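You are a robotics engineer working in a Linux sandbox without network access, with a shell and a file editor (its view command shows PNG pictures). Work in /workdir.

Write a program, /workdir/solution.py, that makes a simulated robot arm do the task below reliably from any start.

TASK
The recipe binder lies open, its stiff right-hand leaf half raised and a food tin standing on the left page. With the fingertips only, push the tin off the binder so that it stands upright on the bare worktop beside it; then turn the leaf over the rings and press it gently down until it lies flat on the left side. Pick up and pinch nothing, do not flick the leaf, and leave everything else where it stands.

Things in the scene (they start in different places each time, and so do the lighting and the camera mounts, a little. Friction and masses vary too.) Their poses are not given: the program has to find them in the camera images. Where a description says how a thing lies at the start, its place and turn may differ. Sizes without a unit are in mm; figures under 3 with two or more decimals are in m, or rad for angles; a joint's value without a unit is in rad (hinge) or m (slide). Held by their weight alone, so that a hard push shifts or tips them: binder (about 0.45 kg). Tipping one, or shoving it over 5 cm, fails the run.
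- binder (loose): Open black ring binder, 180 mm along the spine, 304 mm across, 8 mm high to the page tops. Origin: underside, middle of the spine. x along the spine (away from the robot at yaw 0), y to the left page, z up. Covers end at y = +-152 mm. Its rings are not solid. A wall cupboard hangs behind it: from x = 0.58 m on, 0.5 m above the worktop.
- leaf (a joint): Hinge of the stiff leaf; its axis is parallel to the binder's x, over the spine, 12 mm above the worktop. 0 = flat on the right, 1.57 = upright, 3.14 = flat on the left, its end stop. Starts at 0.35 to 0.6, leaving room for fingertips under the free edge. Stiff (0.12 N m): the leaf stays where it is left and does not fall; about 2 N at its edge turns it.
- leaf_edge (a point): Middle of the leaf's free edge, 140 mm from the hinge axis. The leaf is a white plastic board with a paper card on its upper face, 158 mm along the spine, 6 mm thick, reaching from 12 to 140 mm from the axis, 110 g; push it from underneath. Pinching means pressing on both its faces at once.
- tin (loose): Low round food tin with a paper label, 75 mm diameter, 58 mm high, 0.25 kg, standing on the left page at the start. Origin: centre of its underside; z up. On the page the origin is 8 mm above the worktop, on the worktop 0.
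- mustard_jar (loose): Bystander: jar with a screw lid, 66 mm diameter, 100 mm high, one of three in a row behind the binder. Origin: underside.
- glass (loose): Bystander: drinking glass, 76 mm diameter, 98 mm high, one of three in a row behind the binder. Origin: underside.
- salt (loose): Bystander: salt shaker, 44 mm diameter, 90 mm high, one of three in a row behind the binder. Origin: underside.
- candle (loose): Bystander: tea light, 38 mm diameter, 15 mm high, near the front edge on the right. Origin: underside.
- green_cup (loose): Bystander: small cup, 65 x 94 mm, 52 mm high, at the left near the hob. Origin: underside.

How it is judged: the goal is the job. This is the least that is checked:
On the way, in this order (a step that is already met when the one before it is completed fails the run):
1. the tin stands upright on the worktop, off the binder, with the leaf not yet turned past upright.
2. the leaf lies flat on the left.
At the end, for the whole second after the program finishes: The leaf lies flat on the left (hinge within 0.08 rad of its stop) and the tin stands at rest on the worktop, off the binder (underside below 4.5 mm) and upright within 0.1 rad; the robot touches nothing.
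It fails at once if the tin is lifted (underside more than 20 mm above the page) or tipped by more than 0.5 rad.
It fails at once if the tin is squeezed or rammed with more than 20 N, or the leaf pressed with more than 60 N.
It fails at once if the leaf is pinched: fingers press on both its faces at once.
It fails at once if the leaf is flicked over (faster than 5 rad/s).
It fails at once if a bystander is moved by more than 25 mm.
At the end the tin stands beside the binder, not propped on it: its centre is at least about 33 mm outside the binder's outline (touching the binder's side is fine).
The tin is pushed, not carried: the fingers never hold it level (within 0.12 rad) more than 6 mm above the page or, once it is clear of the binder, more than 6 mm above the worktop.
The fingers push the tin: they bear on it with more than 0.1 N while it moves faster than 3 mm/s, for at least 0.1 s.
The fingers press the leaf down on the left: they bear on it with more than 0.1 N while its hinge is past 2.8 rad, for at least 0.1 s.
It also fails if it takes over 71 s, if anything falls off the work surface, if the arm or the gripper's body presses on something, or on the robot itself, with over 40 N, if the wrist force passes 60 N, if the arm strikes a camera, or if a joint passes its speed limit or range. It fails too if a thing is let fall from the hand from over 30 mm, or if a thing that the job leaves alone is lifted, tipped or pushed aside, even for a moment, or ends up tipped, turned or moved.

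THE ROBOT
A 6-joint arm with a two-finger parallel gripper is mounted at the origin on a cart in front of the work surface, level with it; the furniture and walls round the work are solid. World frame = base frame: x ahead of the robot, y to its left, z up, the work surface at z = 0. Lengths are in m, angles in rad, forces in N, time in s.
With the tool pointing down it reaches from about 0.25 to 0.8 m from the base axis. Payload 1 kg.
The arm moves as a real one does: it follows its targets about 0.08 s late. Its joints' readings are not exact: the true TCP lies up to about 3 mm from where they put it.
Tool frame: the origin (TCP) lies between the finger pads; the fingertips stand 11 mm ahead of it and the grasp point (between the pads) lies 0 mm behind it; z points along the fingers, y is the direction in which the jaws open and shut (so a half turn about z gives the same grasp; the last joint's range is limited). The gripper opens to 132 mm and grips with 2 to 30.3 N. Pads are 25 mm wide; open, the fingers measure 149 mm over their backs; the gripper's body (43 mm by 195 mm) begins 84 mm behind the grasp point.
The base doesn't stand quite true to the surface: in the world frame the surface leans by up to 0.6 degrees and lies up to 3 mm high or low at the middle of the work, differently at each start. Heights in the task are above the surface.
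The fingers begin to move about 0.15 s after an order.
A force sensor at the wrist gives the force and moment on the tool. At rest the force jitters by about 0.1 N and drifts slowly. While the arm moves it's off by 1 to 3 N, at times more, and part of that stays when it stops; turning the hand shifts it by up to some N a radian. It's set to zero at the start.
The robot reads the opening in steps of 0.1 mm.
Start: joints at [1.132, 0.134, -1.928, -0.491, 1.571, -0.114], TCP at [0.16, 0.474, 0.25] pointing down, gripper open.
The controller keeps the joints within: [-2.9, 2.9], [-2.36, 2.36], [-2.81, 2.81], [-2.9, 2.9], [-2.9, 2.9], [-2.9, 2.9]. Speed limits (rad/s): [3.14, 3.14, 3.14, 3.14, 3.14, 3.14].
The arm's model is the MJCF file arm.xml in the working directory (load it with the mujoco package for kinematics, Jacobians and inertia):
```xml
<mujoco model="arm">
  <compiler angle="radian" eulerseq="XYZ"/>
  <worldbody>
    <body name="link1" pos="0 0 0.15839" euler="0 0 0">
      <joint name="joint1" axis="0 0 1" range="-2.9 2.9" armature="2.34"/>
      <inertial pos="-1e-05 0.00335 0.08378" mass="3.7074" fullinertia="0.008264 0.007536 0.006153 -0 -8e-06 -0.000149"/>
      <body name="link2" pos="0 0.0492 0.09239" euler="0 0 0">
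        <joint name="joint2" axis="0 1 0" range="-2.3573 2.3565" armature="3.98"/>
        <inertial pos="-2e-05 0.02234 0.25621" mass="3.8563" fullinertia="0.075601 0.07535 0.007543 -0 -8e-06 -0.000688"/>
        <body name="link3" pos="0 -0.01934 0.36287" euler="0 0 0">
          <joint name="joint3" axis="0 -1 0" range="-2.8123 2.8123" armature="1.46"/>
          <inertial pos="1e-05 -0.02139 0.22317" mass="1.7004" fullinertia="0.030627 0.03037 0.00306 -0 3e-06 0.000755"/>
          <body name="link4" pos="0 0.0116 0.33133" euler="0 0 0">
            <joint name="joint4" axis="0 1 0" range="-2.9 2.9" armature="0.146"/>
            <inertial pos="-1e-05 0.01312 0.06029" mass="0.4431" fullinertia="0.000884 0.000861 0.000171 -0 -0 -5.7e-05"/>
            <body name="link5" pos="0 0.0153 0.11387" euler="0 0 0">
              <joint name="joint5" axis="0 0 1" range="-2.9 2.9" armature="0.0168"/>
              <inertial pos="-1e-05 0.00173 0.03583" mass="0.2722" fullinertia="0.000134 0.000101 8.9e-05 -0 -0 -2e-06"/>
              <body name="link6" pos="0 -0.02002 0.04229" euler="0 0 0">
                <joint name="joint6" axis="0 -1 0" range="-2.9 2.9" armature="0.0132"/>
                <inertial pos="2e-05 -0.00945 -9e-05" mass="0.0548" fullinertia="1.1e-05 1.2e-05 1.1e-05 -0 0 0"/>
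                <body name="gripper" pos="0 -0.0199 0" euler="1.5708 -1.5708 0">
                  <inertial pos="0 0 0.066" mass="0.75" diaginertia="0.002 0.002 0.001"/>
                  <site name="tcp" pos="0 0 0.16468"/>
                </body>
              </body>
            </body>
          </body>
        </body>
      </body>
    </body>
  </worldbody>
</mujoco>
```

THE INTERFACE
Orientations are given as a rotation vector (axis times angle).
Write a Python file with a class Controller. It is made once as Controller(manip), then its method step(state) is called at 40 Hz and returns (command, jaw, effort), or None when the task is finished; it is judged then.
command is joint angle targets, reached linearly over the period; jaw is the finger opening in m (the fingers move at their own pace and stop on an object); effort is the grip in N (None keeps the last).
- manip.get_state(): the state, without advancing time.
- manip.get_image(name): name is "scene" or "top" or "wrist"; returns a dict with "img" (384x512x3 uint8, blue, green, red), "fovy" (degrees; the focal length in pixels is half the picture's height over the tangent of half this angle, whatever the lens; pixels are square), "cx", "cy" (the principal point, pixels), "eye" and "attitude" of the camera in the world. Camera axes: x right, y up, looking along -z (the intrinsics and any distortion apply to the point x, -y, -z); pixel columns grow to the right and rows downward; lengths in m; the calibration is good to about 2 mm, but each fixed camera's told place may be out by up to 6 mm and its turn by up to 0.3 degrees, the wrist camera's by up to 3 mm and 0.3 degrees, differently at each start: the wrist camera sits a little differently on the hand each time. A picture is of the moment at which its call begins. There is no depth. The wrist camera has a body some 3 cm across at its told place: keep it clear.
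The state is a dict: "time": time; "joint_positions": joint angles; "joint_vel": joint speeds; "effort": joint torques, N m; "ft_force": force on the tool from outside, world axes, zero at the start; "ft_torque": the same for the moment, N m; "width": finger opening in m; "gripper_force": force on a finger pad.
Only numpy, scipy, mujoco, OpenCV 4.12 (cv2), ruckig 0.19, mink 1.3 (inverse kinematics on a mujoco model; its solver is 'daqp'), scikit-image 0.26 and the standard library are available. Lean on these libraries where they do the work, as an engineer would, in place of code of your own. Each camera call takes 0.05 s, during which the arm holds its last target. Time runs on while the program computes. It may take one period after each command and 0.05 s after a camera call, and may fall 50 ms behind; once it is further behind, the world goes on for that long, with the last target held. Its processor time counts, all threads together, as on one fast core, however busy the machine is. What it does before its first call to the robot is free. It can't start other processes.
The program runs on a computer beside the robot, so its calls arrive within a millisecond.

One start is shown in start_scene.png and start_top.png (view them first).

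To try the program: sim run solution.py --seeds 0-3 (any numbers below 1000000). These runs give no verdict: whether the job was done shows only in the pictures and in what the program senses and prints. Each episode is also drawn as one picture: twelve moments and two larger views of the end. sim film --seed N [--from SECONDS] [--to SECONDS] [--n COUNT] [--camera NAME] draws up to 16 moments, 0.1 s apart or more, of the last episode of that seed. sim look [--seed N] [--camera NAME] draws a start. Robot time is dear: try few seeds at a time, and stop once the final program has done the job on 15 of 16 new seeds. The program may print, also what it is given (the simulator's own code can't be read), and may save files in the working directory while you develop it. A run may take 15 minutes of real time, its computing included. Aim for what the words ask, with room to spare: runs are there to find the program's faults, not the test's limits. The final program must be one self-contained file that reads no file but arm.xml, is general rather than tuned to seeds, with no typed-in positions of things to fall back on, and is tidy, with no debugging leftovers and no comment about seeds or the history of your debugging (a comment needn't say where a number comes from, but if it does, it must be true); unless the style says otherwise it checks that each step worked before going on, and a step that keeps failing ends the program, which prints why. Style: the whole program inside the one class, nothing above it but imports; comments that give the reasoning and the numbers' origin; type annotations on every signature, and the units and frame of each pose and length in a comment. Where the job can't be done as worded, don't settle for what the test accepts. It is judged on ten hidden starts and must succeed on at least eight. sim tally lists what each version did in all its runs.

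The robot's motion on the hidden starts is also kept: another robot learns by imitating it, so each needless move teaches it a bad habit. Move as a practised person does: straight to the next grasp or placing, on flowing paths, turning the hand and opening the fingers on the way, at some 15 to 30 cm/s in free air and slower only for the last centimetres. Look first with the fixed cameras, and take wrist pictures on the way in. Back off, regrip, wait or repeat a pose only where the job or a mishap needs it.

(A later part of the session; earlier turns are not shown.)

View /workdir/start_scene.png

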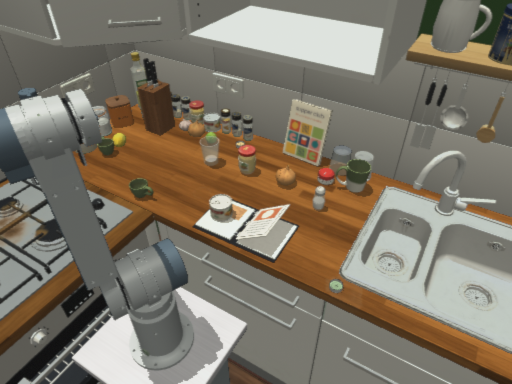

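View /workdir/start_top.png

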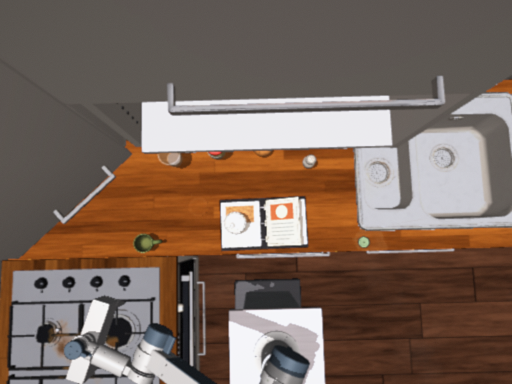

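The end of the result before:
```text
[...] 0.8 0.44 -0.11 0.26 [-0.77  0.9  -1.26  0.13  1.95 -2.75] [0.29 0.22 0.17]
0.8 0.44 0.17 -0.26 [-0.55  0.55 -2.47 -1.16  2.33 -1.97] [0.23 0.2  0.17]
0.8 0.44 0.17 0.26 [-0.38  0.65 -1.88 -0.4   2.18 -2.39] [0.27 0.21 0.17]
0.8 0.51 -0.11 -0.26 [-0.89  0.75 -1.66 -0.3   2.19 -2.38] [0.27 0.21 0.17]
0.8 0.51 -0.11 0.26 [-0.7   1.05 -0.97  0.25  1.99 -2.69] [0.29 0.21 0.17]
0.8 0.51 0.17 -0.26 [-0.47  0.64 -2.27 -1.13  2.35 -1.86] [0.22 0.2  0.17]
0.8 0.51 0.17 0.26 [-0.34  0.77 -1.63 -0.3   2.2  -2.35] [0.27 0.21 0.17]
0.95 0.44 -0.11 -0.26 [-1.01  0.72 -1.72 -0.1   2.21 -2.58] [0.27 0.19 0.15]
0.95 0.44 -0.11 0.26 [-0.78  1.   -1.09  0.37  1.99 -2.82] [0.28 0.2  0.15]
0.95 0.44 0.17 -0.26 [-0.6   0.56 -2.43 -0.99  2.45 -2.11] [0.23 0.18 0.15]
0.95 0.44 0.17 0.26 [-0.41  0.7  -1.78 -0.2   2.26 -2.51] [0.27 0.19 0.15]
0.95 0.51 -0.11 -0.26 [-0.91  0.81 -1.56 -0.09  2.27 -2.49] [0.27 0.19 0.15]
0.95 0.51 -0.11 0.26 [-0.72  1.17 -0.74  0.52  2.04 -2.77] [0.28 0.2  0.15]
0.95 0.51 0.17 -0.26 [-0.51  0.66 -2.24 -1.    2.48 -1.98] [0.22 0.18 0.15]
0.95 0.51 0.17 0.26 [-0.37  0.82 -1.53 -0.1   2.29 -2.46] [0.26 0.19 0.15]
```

```bash
cd /workdir; cat > solution.py <<'E'
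from collections import deque
from functools import partial
from typing import Any, Callable, Generator, Iterator, Optional, Sequence

import cv2
import mink
import mujoco
import numpy as np
from scipy.interpolate import BSpline
from scipy.ndimage import gaussian_filter1d
from scipy.spatial.transform import Rotation


class Controller:
    """Pushes the tin off the binder, then turns the leaf over and presses it flat.

    The fingers stay slightly apart throughout and never grip: their two edges cradle
    the round tin, and later lift the leaf from underneath. The fixed cameras give the
    first estimate, and wrist pictures taken on the way correct it.

    Units are m, rad, s and N. Frames and poses:
      world        the robot's base frame: x ahead, y left, z up.
      binder       origin under the middle of the spine, x along it, y to the left page.
      binder pose  (x, y, z, yaw) of the binder frame in the world.
      hand pose    (x, y, z, yaw, tilt) of the TCP in the world. At yaw = tilt = 0 the
                   fingers point down, the jaws open along x and the wrist camera is on
                   the left. Tilt swings the fingertips to the left about the jaws' axis.
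      route        rows of (hand pose, top speed in m/s): a B-spline's control points.
    """

    PERIOD = 0.025  # s, the 40 Hz control period
    TRIES = 3  # attempts at each of the two steps

    # Sizes from the task description; m, binder frame.
    COVER_X, COVER_Y = 0.090, 0.152  # half sizes of the covers
    PAGE_Z, HINGE_Z = 0.008, 0.012
    LEAF_X, LEAF_R, LEAF_SKIN = 0.079, 0.140, 0.003  # half length, reach, half thickness
    TIN_R, TIN_H = 0.0375, 0.058
    # The white of a page, measured in wrist pictures; m, binder frame.
    PAGE_X, PAGE_INNER, PAGE_OUTER = 0.080, 0.012, 0.149
    # A fingertip, from the robot's description; m, tool frame.
    TIP_AHEAD, PAD_HALF = 0.011, 0.0125

    # Fingers 30 mm apart meet the tin 24 degrees either side of the push: wide enough
    # to steer it, too narrow to wedge it.
    JAW = 0.030
    # Fingertip height in the push (m, binder frame). Pushing low keeps the tin from
    # tipping; 9 mm over the page covers the errors of arm (3 mm) and camera (3 mm).
    PUSH_Z = 0.017
    TIN_GAP = 0.015  # m left between the cover and the pushed tin
    # The fingertips bear on the leaf 17 mm inside its edge (m from the hinge): the long
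    # lever keeps the sideways force too small to shift the binder.
    TURN_R = 0.123
    # Tilt for reaching under the leaf; much more would take joint 6 to its limit.
    HOOK_TILT = 0.9

    # Speeds in m/s and acceleration in m/s^2, of the TCP.
    FREE, NEAR, PUSH, TURN, PRESS = 0.28, 0.15, 0.08, 0.16, 0.015
    ACCEL = 0.7
    # Forces in N. The sensor is off by up to 3 N in motion, and tin and leaf take 2 N.
    PRESS_FORCE, JAM_FORCE = 3.0, 12.0
    # Least edge score (0 to 1) at which an outline counts as seen.
    SEEN = 0.3

    def __init__(self, manip: Any) -> None:
        cv2.setNumThreads(1)
        self.manip = manip
        self.arm = mink.Configuration(mujoco.MjModel.from_xml_path("arm.xml"))
        self.reach = mink.FrameTask("tcp", "site", position_cost=1.0, orientation_cost=1.0)
        self.limits = [mink.ConfigurationLimit(self.arm.model)]
        self.state = manip.get_state()
        self.arm.update(self.state["joint_positions"])
        tool = self.arm.get_transform_frame_to_world("tcp", "site").as_matrix()
        # The commanded hand pose (world); the arm starts pointing down.
        self.pose = np.array([*tool[:3, 3], np.arctan2(-tool[0, 0], tool[1, 0]), 0.0])
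        self.forces: deque = deque(maxlen=8)  # the last 0.2 s of wrist force; N, world
        self.binder = np.zeros(4)  # binder pose; world
        self.tin = np.zeros(2)  # x, y of the tin's axis; m, world
        self.leaf = 0.0  # hinge angle; rad
        self.heading = 0.0  # direction of the push; rad, anticlockwise from the binder's y
        self.job = self._job()

    def step(self, state: dict) -> Optional[tuple[np.ndarray, float, Optional[float]]]:
        """Advances the job by one period and turns its hand pose into joint targets."""
        self.state = state
        self.forces.append(np.array(state["ft_force"]))
        try:
            next(self.job)
        except StopIteration:
            return None
        pointing_down = np.array([[0.0, 1.0, 0.0], [1.0, 0.0, 0.0], [0.0, 0.0, -1.0]])
        attitude = Rotation.from_euler("ZX", self.pose[3:]).as_matrix() @ pointing_down
        self.reach.set_target(
            mink.SE3.from_rotation_and_translation(mink.SO3.from_matrix(attitude), self.pose[:3]))
        for _ in range(2):  # the last solution is under 10 mm away: two Newton steps do
            change = mink.solve_ik(self.arm, [self.reach], 1.0, "daqp", 1e-6, limits=self.limits)
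            self.arm.integrate_inplace(change, 1.0)
        return self.arm.q.copy(), self.JAW, None

    # ------------------------------------------------------------------ the job

    def _job(self) -> Iterator[None]:
        """The whole task; yields once per period. Each step returns its trouble, or ''."""
        trouble = self._survey()
        if trouble:
            print(f"Stopped before moving: {trouble}.")
            return
        for name, attempt in (("Pushing the tin", self._push_tin),
                              ("Turning the leaf", self._turn_leaf)):
            for _ in range(self.TRIES):
                trouble = yield from attempt()
                if not trouble:
                    break
                print(f"{name}: {trouble}.")
                yield from self._back_off()
            else:
                print(f"Stopped: {name.lower()} failed {self.TRIES} times.")
                return
        if self._tin_is_clear():
            print("Done: the tin stands beside the binder and the leaf lies flat on the left.")
        else:
            print("Stopped: the leaf is flat, but the binder has slid against the tin.")

    def _survey(self) -> str:
        """Finds binder, tin and leaf with the fixed cameras and picks the push's heading."""
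        top, scene = self._picture("top"), self._picture("scene")
        rough = self._spot_binder(top)
        # Each camera is out by up to 10 mm in its own way, so each gets its own binder
        # pose, and tin and leaf are measured against that.
        self.binder, top_score = self._fit_binder(top, rough, 0.008, 0.0)
        scene_binder, scene_score = self._fit_binder(scene, self.binder, 0.020, 0.0)
        if min(top_score, scene_score) < self.SEEN:
            return "the binder was not found"

        def tin_score(places: np.ndarray) -> np.ndarray:
            """Both cameras' mean score for tins at places (m, binder frame)."""
            feet = np.c_[places, np.full(len(places), self.PAGE_Z)]
            return (self._tin_score(top, self._to_world(self.binder, feet))
                    + self._tin_score(scene, self._to_world(scene_binder, feet))) / 2

        page_middle = (self.PAGE_INNER + self.PAGE_OUTER) / 2
        place, _ = self._search(tin_score, [0.0, page_middle], [0.060, 0.040], [41, 27])
        self.tin = self._to_world(self.binder, np.array([*place, 0.0]))[:2]
        # The leaf starts at 0.35 to 0.6 rad; the search is a little wider.
        self.leaf, _ = self._fit_leaf(scene, scene_binder, 0.25, 0.7)
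        return self._choose_heading(top)

    def _push_tin(self) -> Generator[None, None, str]:
        """Comes down between spine and tin and pushes the tin off, in one sweep."""
        looked = False
        for passed in self._travel(self._push_route):
            yield
            # Over the spine the wrist camera sees page and tin past the fingers.
            if not looked and passed > 2.0:
                looked = True
                view = self._picture("wrist")
                if not self._update_binder(view):
                    return "the binder was not seen on the way in"
                yield
                if not self._update_tin(view, self.tin, 0.030):
                    return "the tin was not seen on the way in"
            if self._jammed():
                return "the fingers met something that did not give"
        # The hand turns back here anyway, with its camera right over the tin.
        yield from self._hold(0.1)
        ahead = np.array([-np.sin(self.pose[3]), np.cos(self.pose[3])])
        if not self._update_tin(self._picture("wrist"), self.pose[:2] + self._cradle() * ahead, 0.040):
            return "the tin was not seen standing in front of the fingers"
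        return "" if self._tin_is_clear() else "the tin is still on the binder"

    def _turn_leaf(self) -> Generator[None, None, str]:
        """Hooks under the leaf, follows its arc to the left and presses it on its stop."""
        looked = self.leaf > np.pi / 2  # past upright there is no edge to hook under
        rest = None  # vertical force before the press; N, world
        pressed = False
        for passed in self._travel(self._turn_route):
            yield
            # Above the free edge the tilted camera sees the whole binder and the leaf.
            if not looked and passed > 3.6:
                looked = True
                view = self._picture("wrist")
                if not self._update_binder(view):
                    return "the binder was not seen on the way in"
                yield
                self.leaf, _ = self._fit_leaf(view, self.binder, self.leaf - 0.1, self.leaf + 0.1)
            if self._jammed():
                return "the fingers met something that did not give"
            # The force is judged over the last, slow centimetre only, where it is steady.
            _, left, height = self._to_binder(self.pose[:3])
            if rest is None and left > 0 and passed > 5 and height < self._flat_height() + 0.008:
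                rest = np.mean(self.forces, axis=0)[2]
            if rest is not None and self.forces[-1][2] - rest > self.PRESS_FORCE:
                pressed = True
                break
        if not pressed:
            return "the leaf's stop was not felt"
        yield from self._hold(0.2)
        yield from self._lift(0.05)
        angle = self._raised_leaf()
        return "" if angle is None else f"the leaf still stands at {angle:.2f} rad"

    def _back_off(self) -> Iterator[None]:
        """After a mishap: gets clear, high enough to pass an upright leaf, and looks again."""
        # Drawing the fingers back along themselves takes them out from under the leaf.
        x, y, z, yaw, tilt = self.pose
        back = 0.05 * np.sin(tilt)
        out = [x + back * np.sin(yaw), y - back * np.cos(yaw), z + 0.05 * np.cos(tilt)]
        high = max(out[2], self.HINGE_Z + self.LEAF_R + 0.05)
        route = np.array([[*self.pose, self.NEAR], [*out, yaw, tilt, self.NEAR],
                          [*out[:2], high, yaw, tilt, self.FREE]])
        for _ in self._travel(route.copy):
            yield
        self.leaf = self._raised_leaf() or self.leaf

    def _tin_is_clear(self) -> bool:
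        """Whether the whole tin stands outside the covers."""
        outside = np.abs(self._to_binder(np.array([*self.tin, 0.0]))[:2]) - [self.COVER_X, self.COVER_Y]
        return bool(np.linalg.norm(np.maximum(outside, 0.0)) > self.TIN_R)

    def _jammed(self) -> bool:
        """Whether the wrist bears more than any part of the job needs."""
        return bool(np.linalg.norm(self.forces[-1]) > self.JAM_FORCE)

    # ------------------------------------------------------------------- routes

    def _cradle(self) -> float:
        """Distance (m) from the TCP to the axis of a tin that touches both fingers."""
        return self.PAD_HALF + float(np.sqrt(self.TIN_R ** 2 - (self.JAW / 2) ** 2))

    def _flat_height(self) -> float:
        """TCP height (m, binder frame) with the fingertips on the flat leaf."""
        return self.HINGE_Z + self.LEAF_SKIN + self.TIP_AHEAD

    def _push_length(self, heading: float) -> float:
        """How far (m) the tin must slide along heading to stand clear of the left cover."""
        left = self._to_binder(np.array([*self.tin, 0.0]))[1]
        return max(self.COVER_Y + self.TIN_R + self.TIN_GAP - left, 0.02) / np.cos(heading)

    def _push_route(self, start: np.ndarray) -> np.ndarray:
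        """Route (world) from the hand pose start over the tin, down behind it and on."""
        yaw = self.binder[3] + self.heading
        touch, low = -self._cradle(), self.PUSH_Z + self.TIP_AHEAD
        rows = np.array([  # along the push from the tin's axis (m), TCP height (m), speed
            [0.020, 0.170, self.FREE],
            [touch - 0.010, 0.140, self.NEAR],
            [touch - 0.017, 0.090, self.NEAR],
            [touch - 0.015, low + 0.015, self.NEAR],
            [touch - 0.011, low, self.PUSH],
            [touch, low, self.PUSH / 2],  # meet the tin softly
            [touch + 0.015, low, self.PUSH],
            [touch + self._push_length(self.heading), low, self.PUSH]])
        points = self._to_world(np.array([*self.tin, self.binder[2], yaw]),
                                np.c_[np.zeros(len(rows)), rows[:, :2]])
        return np.vstack([[*start, self.FREE],
                          np.c_[points, np.tile([yaw, 0.0], (len(rows), 1)), rows[:, 2]]])

    def _at_leaf(self, angle: float, radius: float, gap: float, speed: float) -> np.ndarray:
        """A route row (world) for the fingertips' leading corner by a leaf at angle (rad).

        The corner lies radius (m) from the hinge and gap (m) under the leaf's underside.
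        The hand comes upright as the leaf goes over, which keeps the corner on the leaf
        and ends with the fingertips square on it.
        """
        tilt = np.interp(angle, [0.8, np.pi - 0.15], [self.HOOK_TILT, 0.0])
        sin, cos = np.sin(angle), np.cos(angle)
        corner = (np.array([0.0, self.HINGE_Z]) + radius * np.array([-cos, sin])
                  - (self.LEAF_SKIN + gap) * np.array([sin, cos]))  # y, z; binder frame
        tcp = (corner - self.TIP_AHEAD * np.array([np.sin(tilt), -np.cos(tilt)])
               - self.PAD_HALF * np.array([np.cos(tilt), np.sin(tilt)]))
        return np.array([*self._to_world(self.binder, np.array([0.0, *tcp])),
                         self.binder[3], tilt, speed])

    def _turn_route(self, start: np.ndarray) -> np.ndarray:
        """Route (world) from the hand pose start round the leaf's edge and along its arc."""
        rows = [np.array([*start, self.NEAR])]
        if self.leaf < np.pi / 2:
            # Draw back from the tin while rising, and cross the binder 60 mm above the
            # leaf's edge, tilting on the way.
            high = max(start[2], self.binder[2] + self.HINGE_Z + self.LEAF_R * np.sin(self.leaf) + 0.06)
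            back = 0.03 * np.array([np.sin(start[3]), -np.cos(start[3])])
            rows.append(np.array([*(start[:2] + back), start[2] + 0.02, *start[3:], self.FREE]))
            edge = self._at_leaf(self.leaf, self.LEAF_R, 0.0, self.FREE)
            rows.append(0.55 * rows[1] + 0.45 * edge)
            rows.append(edge)
            rows[2][2] = rows[3][2] = high
            rows.append(self._at_leaf(self.leaf, self.LEAF_R + 0.040, -0.025, self.NEAR))
            rows.append(self._at_leaf(self.leaf, self.LEAF_R + 0.022, 0.020, self.NEAR))
        else:
            # A leaf left past upright is simply met from above.
            behind = self._at_leaf(self.leaf, self.TURN_R, 0.04, self.NEAR)
            rows += [np.array([*behind[:2], start[2], *behind[3:]]), behind]
        rows.append(self._at_leaf(self.leaf, self.TURN_R, 0.012, self.PUSH))
        # Points under 0.2 rad apart keep the spline within 1 mm of the arc.
        for angle in np.linspace(self.leaf + 0.03, np.pi - 0.2, 15):
            slowing = np.interp(angle, [np.pi - 0.6, np.pi - 0.2], [self.TURN, self.PUSH])
            rows.append(self._at_leaf(angle, self.TURN_R, 0.0, slowing))
        # Creep from 8 mm short of the expected stop to 10 mm past it, until it is felt.
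        rows += [self._at_leaf(np.pi, self.TURN_R, gap, self.PRESS) for gap in (0.008, 0.0, -0.010)]
        return np.array(rows)

    # ------------------------------------------------------------------- motion

    def _travel(self, plan: Callable[[np.ndarray], np.ndarray]) -> Iterator[float]:
        """Moves self.pose along the route that plan makes from the present hand pose.

        Yields once per period the number of the control point being passed. The route is
        made anew each period and eased in, so a new estimate bends it without a stop.
        """
        start = self.pose.copy()
        route = plan(start)
        count = len(route)
        degree = min(3, count - 1)
        knots = np.r_[np.zeros(degree), np.linspace(0, 1, count - degree + 1), np.ones(degree)]
        basis = BSpline(knots, np.eye(count), degree)
        eased = route.copy()
        for weights in basis(self._timing(BSpline(knots, route, degree))):
            # Two lags of 0.08 s in series: a correction is complete in about 0.4 s.
            eased += 0.3 * (plan(start) - eased)
            route += 0.3 * (eased - route)
            self.pose = weights @ route[:, :5]
            yield float(weights @ np.arange(count))

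    def _timing(self, curve: BSpline) -> np.ndarray:
        """The curve's parameter at each period: rest to rest, within speed and acceleration."""
        along = np.linspace(0, 1, 600)
        rows = curve(along)
        # A turn of the hand counts as the travel of a point 0.15 m up the gripper.
        steps = np.diff(rows[:, :5] * [1, 1, 1, 0.15, 0.15], axis=0)
        length = np.linalg.norm(steps, axis=1) + 1e-9
        bend = np.linalg.norm(np.diff(steps / length[:, None], axis=0), axis=1) / length[1:]
        limit = np.r_[0.0, np.minimum(rows[1:-1, 5] ** 2, self.ACCEL / (bend + 1e-9)), 0.0]
        # Speed squared changes by at most 2 * ACCEL per metre, forwards and backwards.
        gain = 2 * self.ACCEL * np.r_[0.0, np.cumsum(length)]
        speed = np.sqrt(np.min(limit + np.abs(gain[:, None] - gain), axis=1))
        times = np.r_[0.0, np.cumsum(2 * length / (speed[1:] + speed[:-1]))]
        ticks = np.arange(-0.05, times[-1] + 0.1, self.PERIOD)
        # A light smoothing in time takes the jerk out.
        return gaussian_filter1d(np.interp(ticks, times, along), 1.5, mode="nearest")

    def _lift(self, height: float) -> Iterator[None]:
        """Raises the hand by height (m, world)."""
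        def plan(start: np.ndarray) -> np.ndarray:
            return np.array([[*start, self.FREE], [*(start + [0, 0, height, 0, 0]), self.FREE]])

        for _ in self._travel(plan):
            yield

    def _hold(self, duration: float) -> Iterator[None]:
        """Keeps the hand pose for duration (s)."""
        for _ in range(round(duration / self.PERIOD)):
            yield

    # ------------------------------------------------------------------- frames

    @staticmethod
    def _to_world(poses: np.ndarray, points: np.ndarray) -> np.ndarray:
        """Points (m) of frames with poses (x, y, z, yaw), in the world; broadcasts."""
        cos, sin = np.cos(poses[..., 3]), np.sin(poses[..., 3])
        return np.stack([poses[..., 0] + cos * points[..., 0] - sin * points[..., 1],
                         poses[..., 1] + sin * points[..., 0] + cos * points[..., 1],
                         poses[..., 2] + points[..., 2]], axis=-1)

    def _to_binder(self, points: np.ndarray) -> np.ndarray:
        """World points (m) in the binder frame."""
        return self._to_world(np.array([0.0, 0.0, 0.0, -self.binder[3]]), points - self.binder[:3])

    # ------------------------------------------------------------------- vision

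    def _picture(self, name: str) -> dict:
        """A camera's picture, with its rotation matrix, focal length and edge image."""
        view = dict(self.manip.get_image(name))
        view["axes"] = Rotation.from_rotvec(view["attitude"]).as_matrix()
        view["focal"] = view["img"].shape[0] / 2 / np.tan(np.radians(view["fovy"]) / 2)
        # Paper and tin are bright in blue, wood and covers dark. The logarithm makes an
        # edge as strong in shadow as in light; its offset keeps the noise of black down.
        blue = cv2.GaussianBlur(np.log(view["img"][..., 0].astype(np.float32) + 40), (0, 0), 0.8)
        view["slope"] = cv2.merge([cv2.Sobel(blue, -1, 1, 0, scale=1 / 8),
                                   cv2.Sobel(blue, -1, 0, 1, scale=1 / 8)])
        return view

    @staticmethod
    def _project(view: dict, points: np.ndarray) -> np.ndarray:
        """Pixel (column, row) of world points (m)."""
        local = (points - view["eye"]) @ view["axes"]
        scale = view["focal"] / -local[..., 2]
        return np.stack([view["cx"] + scale * local[..., 0],
                         view["cy"] - scale * local[..., 1]], axis=-1).astype(np.float32)

    def _edges(self, view: dict, lines: np.ndarray) -> tuple[np.ndarray, np.ndarray]:
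        """Brightness slopes across and along the segments of polylines (m, world).

        lines is (candidates, points, 3). The slope across is positive where the bright
        side is on the left, as for a white sheet gone round anticlockwise.
        """
        pixels = self._project(view, lines)
        run = np.diff(pixels, axis=1)
        slope = cv2.remap(view["slope"], pixels[:, :-1] + run / 2, None, cv2.INTER_LINEAR)
        size = np.hypot(run[..., 0], run[..., 1]) + 1e-6
        return ((slope[..., 0] * run[..., 1] - slope[..., 1] * run[..., 0]) / size,
                (slope[..., 0] * run[..., 0] + slope[..., 1] * run[..., 1]) / size)

    def _sheet_score(self, view: dict, lines: np.ndarray) -> np.ndarray:
        """How well anticlockwise outlines (m, world) fit a white sheet; up to 1."""
        across, along = self._edges(view, lines)
        # Saturating lets a long faint edge outvote a short strong one.
        return np.tanh(np.maximum(across - np.abs(along), 0) / 0.2).mean(axis=1)

    def _tin_score(self, view: dict, feet: np.ndarray) -> np.ndarray:
        """How well tins standing at feet (m, world) fit the picture, by their rims; up to 1."""
        turn = np.linspace(0, 2 * np.pi, 41)
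        rim = np.c_[self.TIN_R * np.cos(turn), self.TIN_R * np.sin(turn), np.full(41, self.TIN_H)]
        across, along = self._edges(view, feet[:, None] + rim)
        # The rim is faint, and may be lighter or darker than what lies behind it.
        return np.tanh((np.abs(across) - np.abs(along)) / 0.04).mean(axis=1)

    @staticmethod
    def _polyline(corners: Sequence[Sequence[float]], pieces: int) -> np.ndarray:
        """The corners joined by straight lines, each cut into pieces."""
        count = len(corners)
        return BSpline(np.r_[0, np.arange(count), count - 1], np.array(corners), 1)(
            np.linspace(0, count - 1, (count - 1) * pieces + 1))

    @staticmethod
    def _search(score: Callable[[np.ndarray], np.ndarray], centre: Sequence[float],
                reach: Sequence[float], counts: Sequence[int]) -> tuple[np.ndarray, float]:
        """The best parameters within centre +- reach, and their score, on ever finer grids."""
        best, span = np.array(centre, float), np.array(reach, float)
        for _ in range(5):
            axes = [np.linspace(c - s, c + s, n) for c, s, n in zip(best, span, counts)]
            grid = np.stack(np.meshgrid(*axes), axis=-1).reshape(-1, len(best))
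            scores = score(grid)
            best = grid[np.argmax(scores)]
            span = 1.2 * span / np.maximum(np.array(counts) - 1, 1)
            counts = np.minimum(counts, 3)
        return best, float(scores.max())

    def _plan_view(self, top: dict, cell: float) -> tuple[np.ndarray, np.ndarray]:
        """The top picture laid on the worktop in cells (m), and each cell's world point (m)."""
        # The arm's reach, 0.8 m, bounds the map.
        x, y = np.meshgrid(np.arange(0.1, 0.8, cell), np.arange(-0.7, 0.7, cell), indexing="ij")
        points = np.stack([x, y, np.zeros_like(x)], axis=-1)
        return cv2.remap(top["img"], self._project(top, points), None, cv2.INTER_LINEAR), points

    def _spot_binder(self, top: dict) -> np.ndarray:
        """A rough binder pose (world): the best match for two white pages on a dark ground."""
        cell, half_x, half_y = 0.004, 30, 45  # the template overlaps the covers by 30 mm
        picture, points = self._plan_view(top, cell)
        blue = picture[..., 0].astype(np.float32)
        patch = cell * np.stack(np.mgrid[-half_x:half_x + 1, -half_y:half_y + 1, :1], axis=-1)[:, :, 0]
        matches = []
        for yaw in np.arange(-0.6, 0.61, 0.04):
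            x, y, _ = np.abs(self._to_world(np.array([0, 0, 0, -yaw]), patch)).transpose(2, 0, 1)
            pages = (x < self.PAGE_X) & (y > self.PAGE_INNER) & (y < self.PAGE_OUTER)
            match = cv2.matchTemplate(blue, pages.astype(np.float32), cv2.TM_CCOEFF_NORMED)
            _, peak, _, (column, row) = cv2.minMaxLoc(match)
            matches.append((peak, *points[row + half_x, column + half_y], yaw))
        return np.array(max(matches)[1:])

    def _fit_binder(self, view: dict, guess: np.ndarray, reach: float,
                    lift: float) -> tuple[np.ndarray, float]:
        """Binder pose (world) and score, within reach (m) sideways and lift (m) in height."""
        x, inner, outer, z = self.PAGE_X, self.PAGE_INNER, self.PAGE_OUTER, self.PAGE_Z
        # Round the left page, then round both. The leaf hides part of the right one.
        outline = self._polyline([
            (-x, inner, z), (x, inner, z), (x, outer, z), (-x, outer, z), (-x, inner, z),
            (-x, -outer, z), (x, -outer, z), (x, inner, z)], 8)

        def score(poses: np.ndarray) -> np.ndarray:
            return self._sheet_score(view, self._to_world(poses[:, None], outline))

        def flat_score(places: np.ndarray) -> np.ndarray:
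            return score(np.insert(places, 2, guess[2], axis=1))

        count = 2 * round(reach / 0.002) + 1
        place, best = self._search(flat_score, guess[[0, 1, 3]], [reach, reach, 0.02], [count, count, 3])
        pose = np.insert(place, 2, guess[2])
        if lift == 0:
            return pose, best

        def lifted_score(poses: np.ndarray) -> np.ndarray:
            return score(self._along_sight(view, poses, guess[2]))

        pose, best = self._search(lifted_score, pose, [0.002, 0.002, lift, 0.005], [3, 3, 9, 3])
        return self._along_sight(view, pose[None], guess[2])[0], best

    def _along_sight(self, view: dict, poses: np.ndarray, level: float) -> np.ndarray:
        """Binder poses (world) that reach their height from level (m) along the line of sight.

        A change of height then only scales the left page in the picture, without moving it.
        """
        page = self._to_world(poses, np.array([0.0, self.PAGE_OUTER / 2, self.PAGE_Z]))
        sight = view["eye"] - page
        moved = poses.copy()
        moved[:, :2] += sight[:, :2] / sight[:, 2:] * (poses[:, 2:3] - level)
        return moved

    def _fit_leaf(self, view: dict, binder: np.ndarray, low: float, high: float) -> tuple[float, float]:
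        """Hinge angle (rad) between low and high, and its score, for a binder pose (world)."""
        # x and radius of the three free sides; near the hinge they say little of the angle.
        x, radius = self._polyline([(-self.LEAF_X, 0.05), (-self.LEAF_X, self.LEAF_R),
                                    (self.LEAF_X, self.LEAF_R), (self.LEAF_X, 0.05)], 12).T

        def score(angles: np.ndarray) -> np.ndarray:
            points = np.stack(np.broadcast_arrays(
                x, -radius * np.cos(angles), self.HINGE_Z + radius * np.sin(angles)), axis=-1)
            across, along = self._edges(view, self._to_world(binder, points))
            return np.tanh((np.abs(across) - np.abs(along)) / 0.1).mean(axis=1)

        angle, best = self._search(score, [(low + high) / 2], [(high - low) / 2], [151])
        return float(angle[0]), best

    def _update_binder(self, view: dict) -> bool:
        """Corrects the binder pose from a wrist picture; False if it is not seen."""
        pose, score = self._fit_binder(view, self.binder, 0.016, 0.008)
        if score >= self.SEEN:
            self.binder = pose
        return score >= self.SEEN

    def _update_tin(self, view: dict, guess: np.ndarray, reach: float) -> bool:
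        """Finds the upright tin within reach (m) of guess (m, world); False if it is not seen."""
        on_page = self._to_binder(np.array([*guess, 0.0]))[1] < self.COVER_Y
        level = self.binder[2] + self.PAGE_Z * on_page

        def score(places: np.ndarray) -> np.ndarray:
            return self._tin_score(view, np.c_[places, np.full(len(places), level)])

        place, best = self._search(score, guess, [reach, reach], [61, 61])
        if best >= self.SEEN:
            self.tin = place
        return best >= self.SEEN

    def _raised_leaf(self) -> Optional[float]:
        """The hinge angle (rad) if the scene camera sees the leaf standing up, else None."""
        scene = self._picture("scene")
        binder, _ = self._fit_binder(scene, self.binder, 0.020, 0.0)
        # Within 0.3 rad of flat, the pages' own edges would pass for the leaf's.
        angle, score = self._fit_leaf(scene, binder, 0.3, np.pi - 0.3)
        return angle if score >= self.SEEN else None

    def _choose_heading(self, top: dict) -> str:
        """Picks the straightest push whose track beyond the binder is bare worktop."""
        cell = 0.004
        picture, points = self._plan_view(top, cell)
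        beyond = np.max(np.abs(self._to_binder(points)[..., :2]) - [self.COVER_X, self.COVER_Y], axis=-1)
        # Bare worktop has the hue and saturation of the wood round the binder, lit or shaded.
        hue, saturation, _ = cv2.split(cv2.cvtColor(picture, cv2.COLOR_BGR2HSV).astype(np.float32))
        surround = (beyond > 0.015) & (beyond < 0.05)
        bare = ((np.abs(hue - np.median(hue[surround])) < 6)
                & (saturation > 0.75 * np.median(saturation[surround])))
        # The binder is no obstacle, nor are specks smaller than 8 mm.
        bare = cv2.morphologyEx((bare | (beyond < 0.012)).astype(np.uint8), cv2.MORPH_CLOSE, np.ones((2, 2)))
        room = cell * cv2.distanceTransform(bare, cv2.DIST_L2, 5) - self.TIN_R
        choices = []
        for heading in np.linspace(-0.5, 0.5, 21):
            ahead = np.array([-np.sin(self.binder[3] + heading), np.cos(self.binder[3] + heading)])
            track = self.tin + np.linspace(0.5, 1, 6)[:, None] * self._push_length(heading) * ahead
            rows, columns = np.round((track - points[0, 0, :2]) / cell).astype(int).T
            # 30 mm to spare is plenty; with less, more room comes before a straighter push.
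            choices.append((min(room[rows, columns].min(), 0.030), -abs(heading), heading))
        spare, _, self.heading = max(choices)
        return "" if spare > 0 else "there is no bare worktop for the tin beside the binder"
E
python - <<'E'
import re
s=open('/workdir/solution.py').read()
s=s.replace("from functools import partial\n","")
s=s.replace('''        route = np.array([[*self.pose, self.NEAR], [*out, yaw, tilt, self.NEAR],
                          [*out[:2], high, yaw, tilt, self.FREE]])
        for _ in self._travel(route.copy):
''','''
        def plan(start: np.ndarray) -> np.ndarray:
            return np.array([[*start, self.NEAR], [*out, yaw, tilt, self.NEAR],
                             [*out[:2], high, yaw, tilt, self.FREE]])

        for _ in self._travel(plan):
''')
open('/workdir/solution.py','w').write(s)
E
cat > off.py <<'E'
import pickle,glob,cv2,numpy as np,time,sys
from solution import Controller
np.set_printoptions(precision=4,suppress=True,linewidth=200)
class M:
    def __init__(s,d): s.d=d
    def get_state(s): return {'joint_positions':np.array([1.132, 0.134, -1.928, -0.491, 1.571, -0.114])}
    def get_image(s,n): return s.d[n]
def draw(c,v,binder,leaf=None,tin=None,tz=.008,k=3,crop=None):
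    im=cv2.resize(v['img'],None,fx=k,fy=k,interpolation=cv2.INTER_CUBIC)
    def pl(P,col):
        for p in (c._project(v,P)+.5)*k-.5: cv2.circle(im,tuple(int(round(x)) for x in p),1,col,-1)
    for sg in (1,-1):
        pl(c._to_world(binder,c._polyline([(-.08,sg*.012,.008),(.08,sg*.012,.008),(.08,sg*.149,.008),(-.08,sg*.149,.008),(-.08,sg*.012,.008)],10)),(0,255,0))
    if leaf is not None:
        x,r=c._polyline([(-.079,.012),(-.079,.14),(.079,.14),(.079,.012)],10).T
        pl(c._to_world(binder,np.c_[x,-r*np.cos(leaf),.012+r*np.sin(leaf)]),(255,0,0))
    if tin is not None:
        t=np.linspace(0,6.283,30); pl(np.c_[tin[0]+.0375*np.cos(t),tin[1]+.0375*np.sin(t),0*t+binder[2]+tz+.058],(0,0,255))
    if crop:
        u=(c._project(v,binder[:3]+[0,0,.02])*k).astype(int); im=im[u[1]-crop[1]:u[1]+crop[1],u[0]-crop[0]:u[0]+crop[0]]
    return im
def grid(L,n):
    L=L+[L[0]*0]*(-len(L)%n)
    return np.vstack([np.hstack(L[i:i+n]) for i in range(0,len(L),n)])
class Spy(Controller):
    def _search(s,*a):
        t=time.process_time(); r=Controller._search(*a); s.log.append((r,time.process_time()-t)); return r
if __name__=='__main__':
  L=[];W=[]
  for f in sorted(glob.glob('data/p*'))+sorted(glob.glob('data/h*')):
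    d=pickle.load(open(f,'rb'));c=Spy(M(d));c.log=[]
    t=time.process_time();r=c._survey();t=time.process_time()-t
    print(r,'%.2fs'%t,[(x[0][0],round(x[0][1],2)) for x in c.log],round(c.heading,2))
    sb=np.insert(c.log[1][0][0],2,0)
    L+=[draw(c,c._picture('top'),c.binder,c.leaf,c.tin,crop=(190,140)),draw(c,c._picture('scene'),sb,c.leaf,c._to_world(sb,np.r_[c.log[2][0][0],0]),crop=(190,140))]
    print('    raised',c._raised_leaf(),c.log[-1][0][1])
    if 'w' in d:
        for k in (2,3):
            d['wrist']=d['w'][k];c.log=[];v=c._picture('wrist');c._update_binder(v)
            if k==2:c._update_tin(v,c.tin,.03)
            else: c.leaf,_=c._fit_leaf(v,c.binder,c.leaf-.1,c.leaf+.1)
            print('   ',c.binder,c.log,c._to_binder(np.r_[c.tin,0]))
            W.append(draw(c,v,c.binder,c.leaf,c.tin,k=2))
  cv2.imwrite('T.png',grid(L,6));cv2.imwrite('W.png',grid(W,2))
E
OMP_NUM_THREADS=1 python off.py
```

View /workdir/T.png

View /workdir/W.png

```text
 0.06s [(array([ 0.4689,  0.0244, -0.0617]), 0.89), (array([ 0.464 ,  0.0252, -0.0771]), 0.63), (array([0.0132, 0.0935]), 0.83), (array([0.4884]), 0.88)] 0.0
    raised 0.48784741863171904 0.8745376467704773
 0.05s [(array([ 0.4553, -0.026 ,  0.0726]), 0.9), (array([ 0.4596, -0.0325,  0.0671]), 0.78), (array([-0.0056,  0.0805]), 0.76), (array([0.4897]), 0.81)] 0.0
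    raised 0.4900433546844206 0.8075701594352722
 0.05s [(array([ 0.4651, -0.0716,  0.0855]), 0.81), (array([ 0.458 , -0.0683,  0.0837]), 0.71), (array([0.0233, 0.0885]), 0.8), (array([0.5392]), 0.94)] 0.0
    raised 0.5386792717035149 0.938914954662323
 0.05s [(array([ 0.4952, -0.0124, -0.0109]), 0.86), (array([ 0.4915, -0.0137, -0.0157]), 0.71), (array([0.0286, 0.0904]), 0.82), (array([0.3651]), 0.93)] 0.0
    raised 0.3653358751482814 0.93430495262146
 0.05s [(array([ 0.4772, -0.065 , -0.148 ]), 0.87), (array([ 0.4788, -0.0629, -0.1434]), 0.68), (array([0.0187, 0.0871]), 0.83), (array([0.5686]), 0.85)] 0.0
    raised 0.5689072803302094 0.8531920313835144
 0.05s [(array([ 0.4853,  0.0567, -0.0145]), 0.86), (array([ 0.4739,  0.0595, -0.0328]), 0.65), (array([0.0129, 0.092 ]), 0.91), (array([0.4214]), 0.93)] 0.0
    raised 0.4222675505886928 0.9263731837272644
 0.05s [(array([ 0.4604, -0.0483, -0.0503]), 0.83), (array([ 0.464 , -0.0392, -0.0612]), 0.67), (array([0.0402, 0.0959]), 0.83), (array([0.5256]), 0.8)] 0.0
    raised 0.5241752496270291 0.7977680563926697
 0.05s [(array([0.4792, 0.147 , 0.1843]), 0.85), (array([0.471 , 0.1467, 0.1643]), 0.73), (array([-0.0194,  0.0798]), 0.75), (array([0.5451]), 0.91)] -0.15
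    raised 0.5449417560019603 0.9132930040359497
 0.05s [(array([0.4757, 0.1247, 0.0103]), 0.85), (array([0.4802, 0.1262, 0.0037]), 0.65), (array([0.0367, 0.0889]), 0.81), (array([0.3876]), 0.93)] 0.0
    raised 0.3883796485408289 0.9250931143760681
 0.05s [(array([ 0.5064,  0.0032, -0.0157]), 0.87), (array([ 0.4959,  0.0068, -0.0277]), 0.71), (array([0.0274, 0.1035]), 0.83), (array([0.368]), 0.85)] 0.0
    raised 0.36777580409572763 0.8483965396881104
 0.06s [(array([ 0.4553, -0.026 ,  0.0726]), 0.9), (array([ 0.4596, -0.0325,  0.0671]), 0.78), (array([-0.0056,  0.0805]), 0.76), (array([0.4897]), 0.81)] 0.0
    raised 0.4900433546844206 0.8075701594352722
    [ 0.4587 -0.0358 -0.0022  0.0704] [((array([ 0.4588, -0.0356,  0.0726]), 0.4643116891384125), 0.004233060000000011), ((array([ 0.4586, -0.0354, -0.0022,  0.0704]), 0.4781816303730011), 0.0020541659999999684), ((array([0.4469, 0.047 ]), 0.7006186246871948), 0.01047811700000012)] [-0.006   0.0834  0.0022]
    [ 0.4581 -0.0368 -0.0022  0.0686] [((array([ 0.4581, -0.0368,  0.0686]), 0.529630720615387), 0.0031403759999999448), ((array([ 0.4581, -0.0368, -0.0022,  0.0686]), 0.529630720615387), 0.0021169500000000063), ((array([0.4933]), 0.7580674886703491), 0.0007194480000001224)] [-0.0054  0.0843  0.0022]
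 0.05s [(array([ 0.4689,  0.0244, -0.0617]), 0.89), (array([ 0.464 ,  0.0252, -0.0771]), 0.63), (array([0.0132, 0.0935]), 0.83), (array([0.4884]), 0.88)] 0.0
    raised 0.48784741863171904 0.8745376467704773
    [ 0.4669  0.0223  0.0007 -0.0637] [((array([ 0.4667,  0.0222, -0.0643]), 0.4904661178588867), 0.003137826999999982), ((array([ 0.4669,  0.0222,  0.0007, -0.0637]), 0.49281927943229675), 0.0020791390000001186), ((array([0.491 , 0.1114]), 0.8635851144790649), 0.00989147300000015)] [ 0.0184  0.0905 -0.0007]
    [ 0.4663  0.0208  0.     -0.0644] [((array([ 0.4663,  0.0203, -0.0637]), 0.5517967343330383), 0.003323680000000051), ((array([ 0.4663,  0.02  ,  0.    , -0.0644]), 0.5547634959220886), 0.002050377000000214), ((array([0.4904]), 0.8453142642974854), 0.0007176110000000069)] [ 0.0188  0.092  -0.    ]
```

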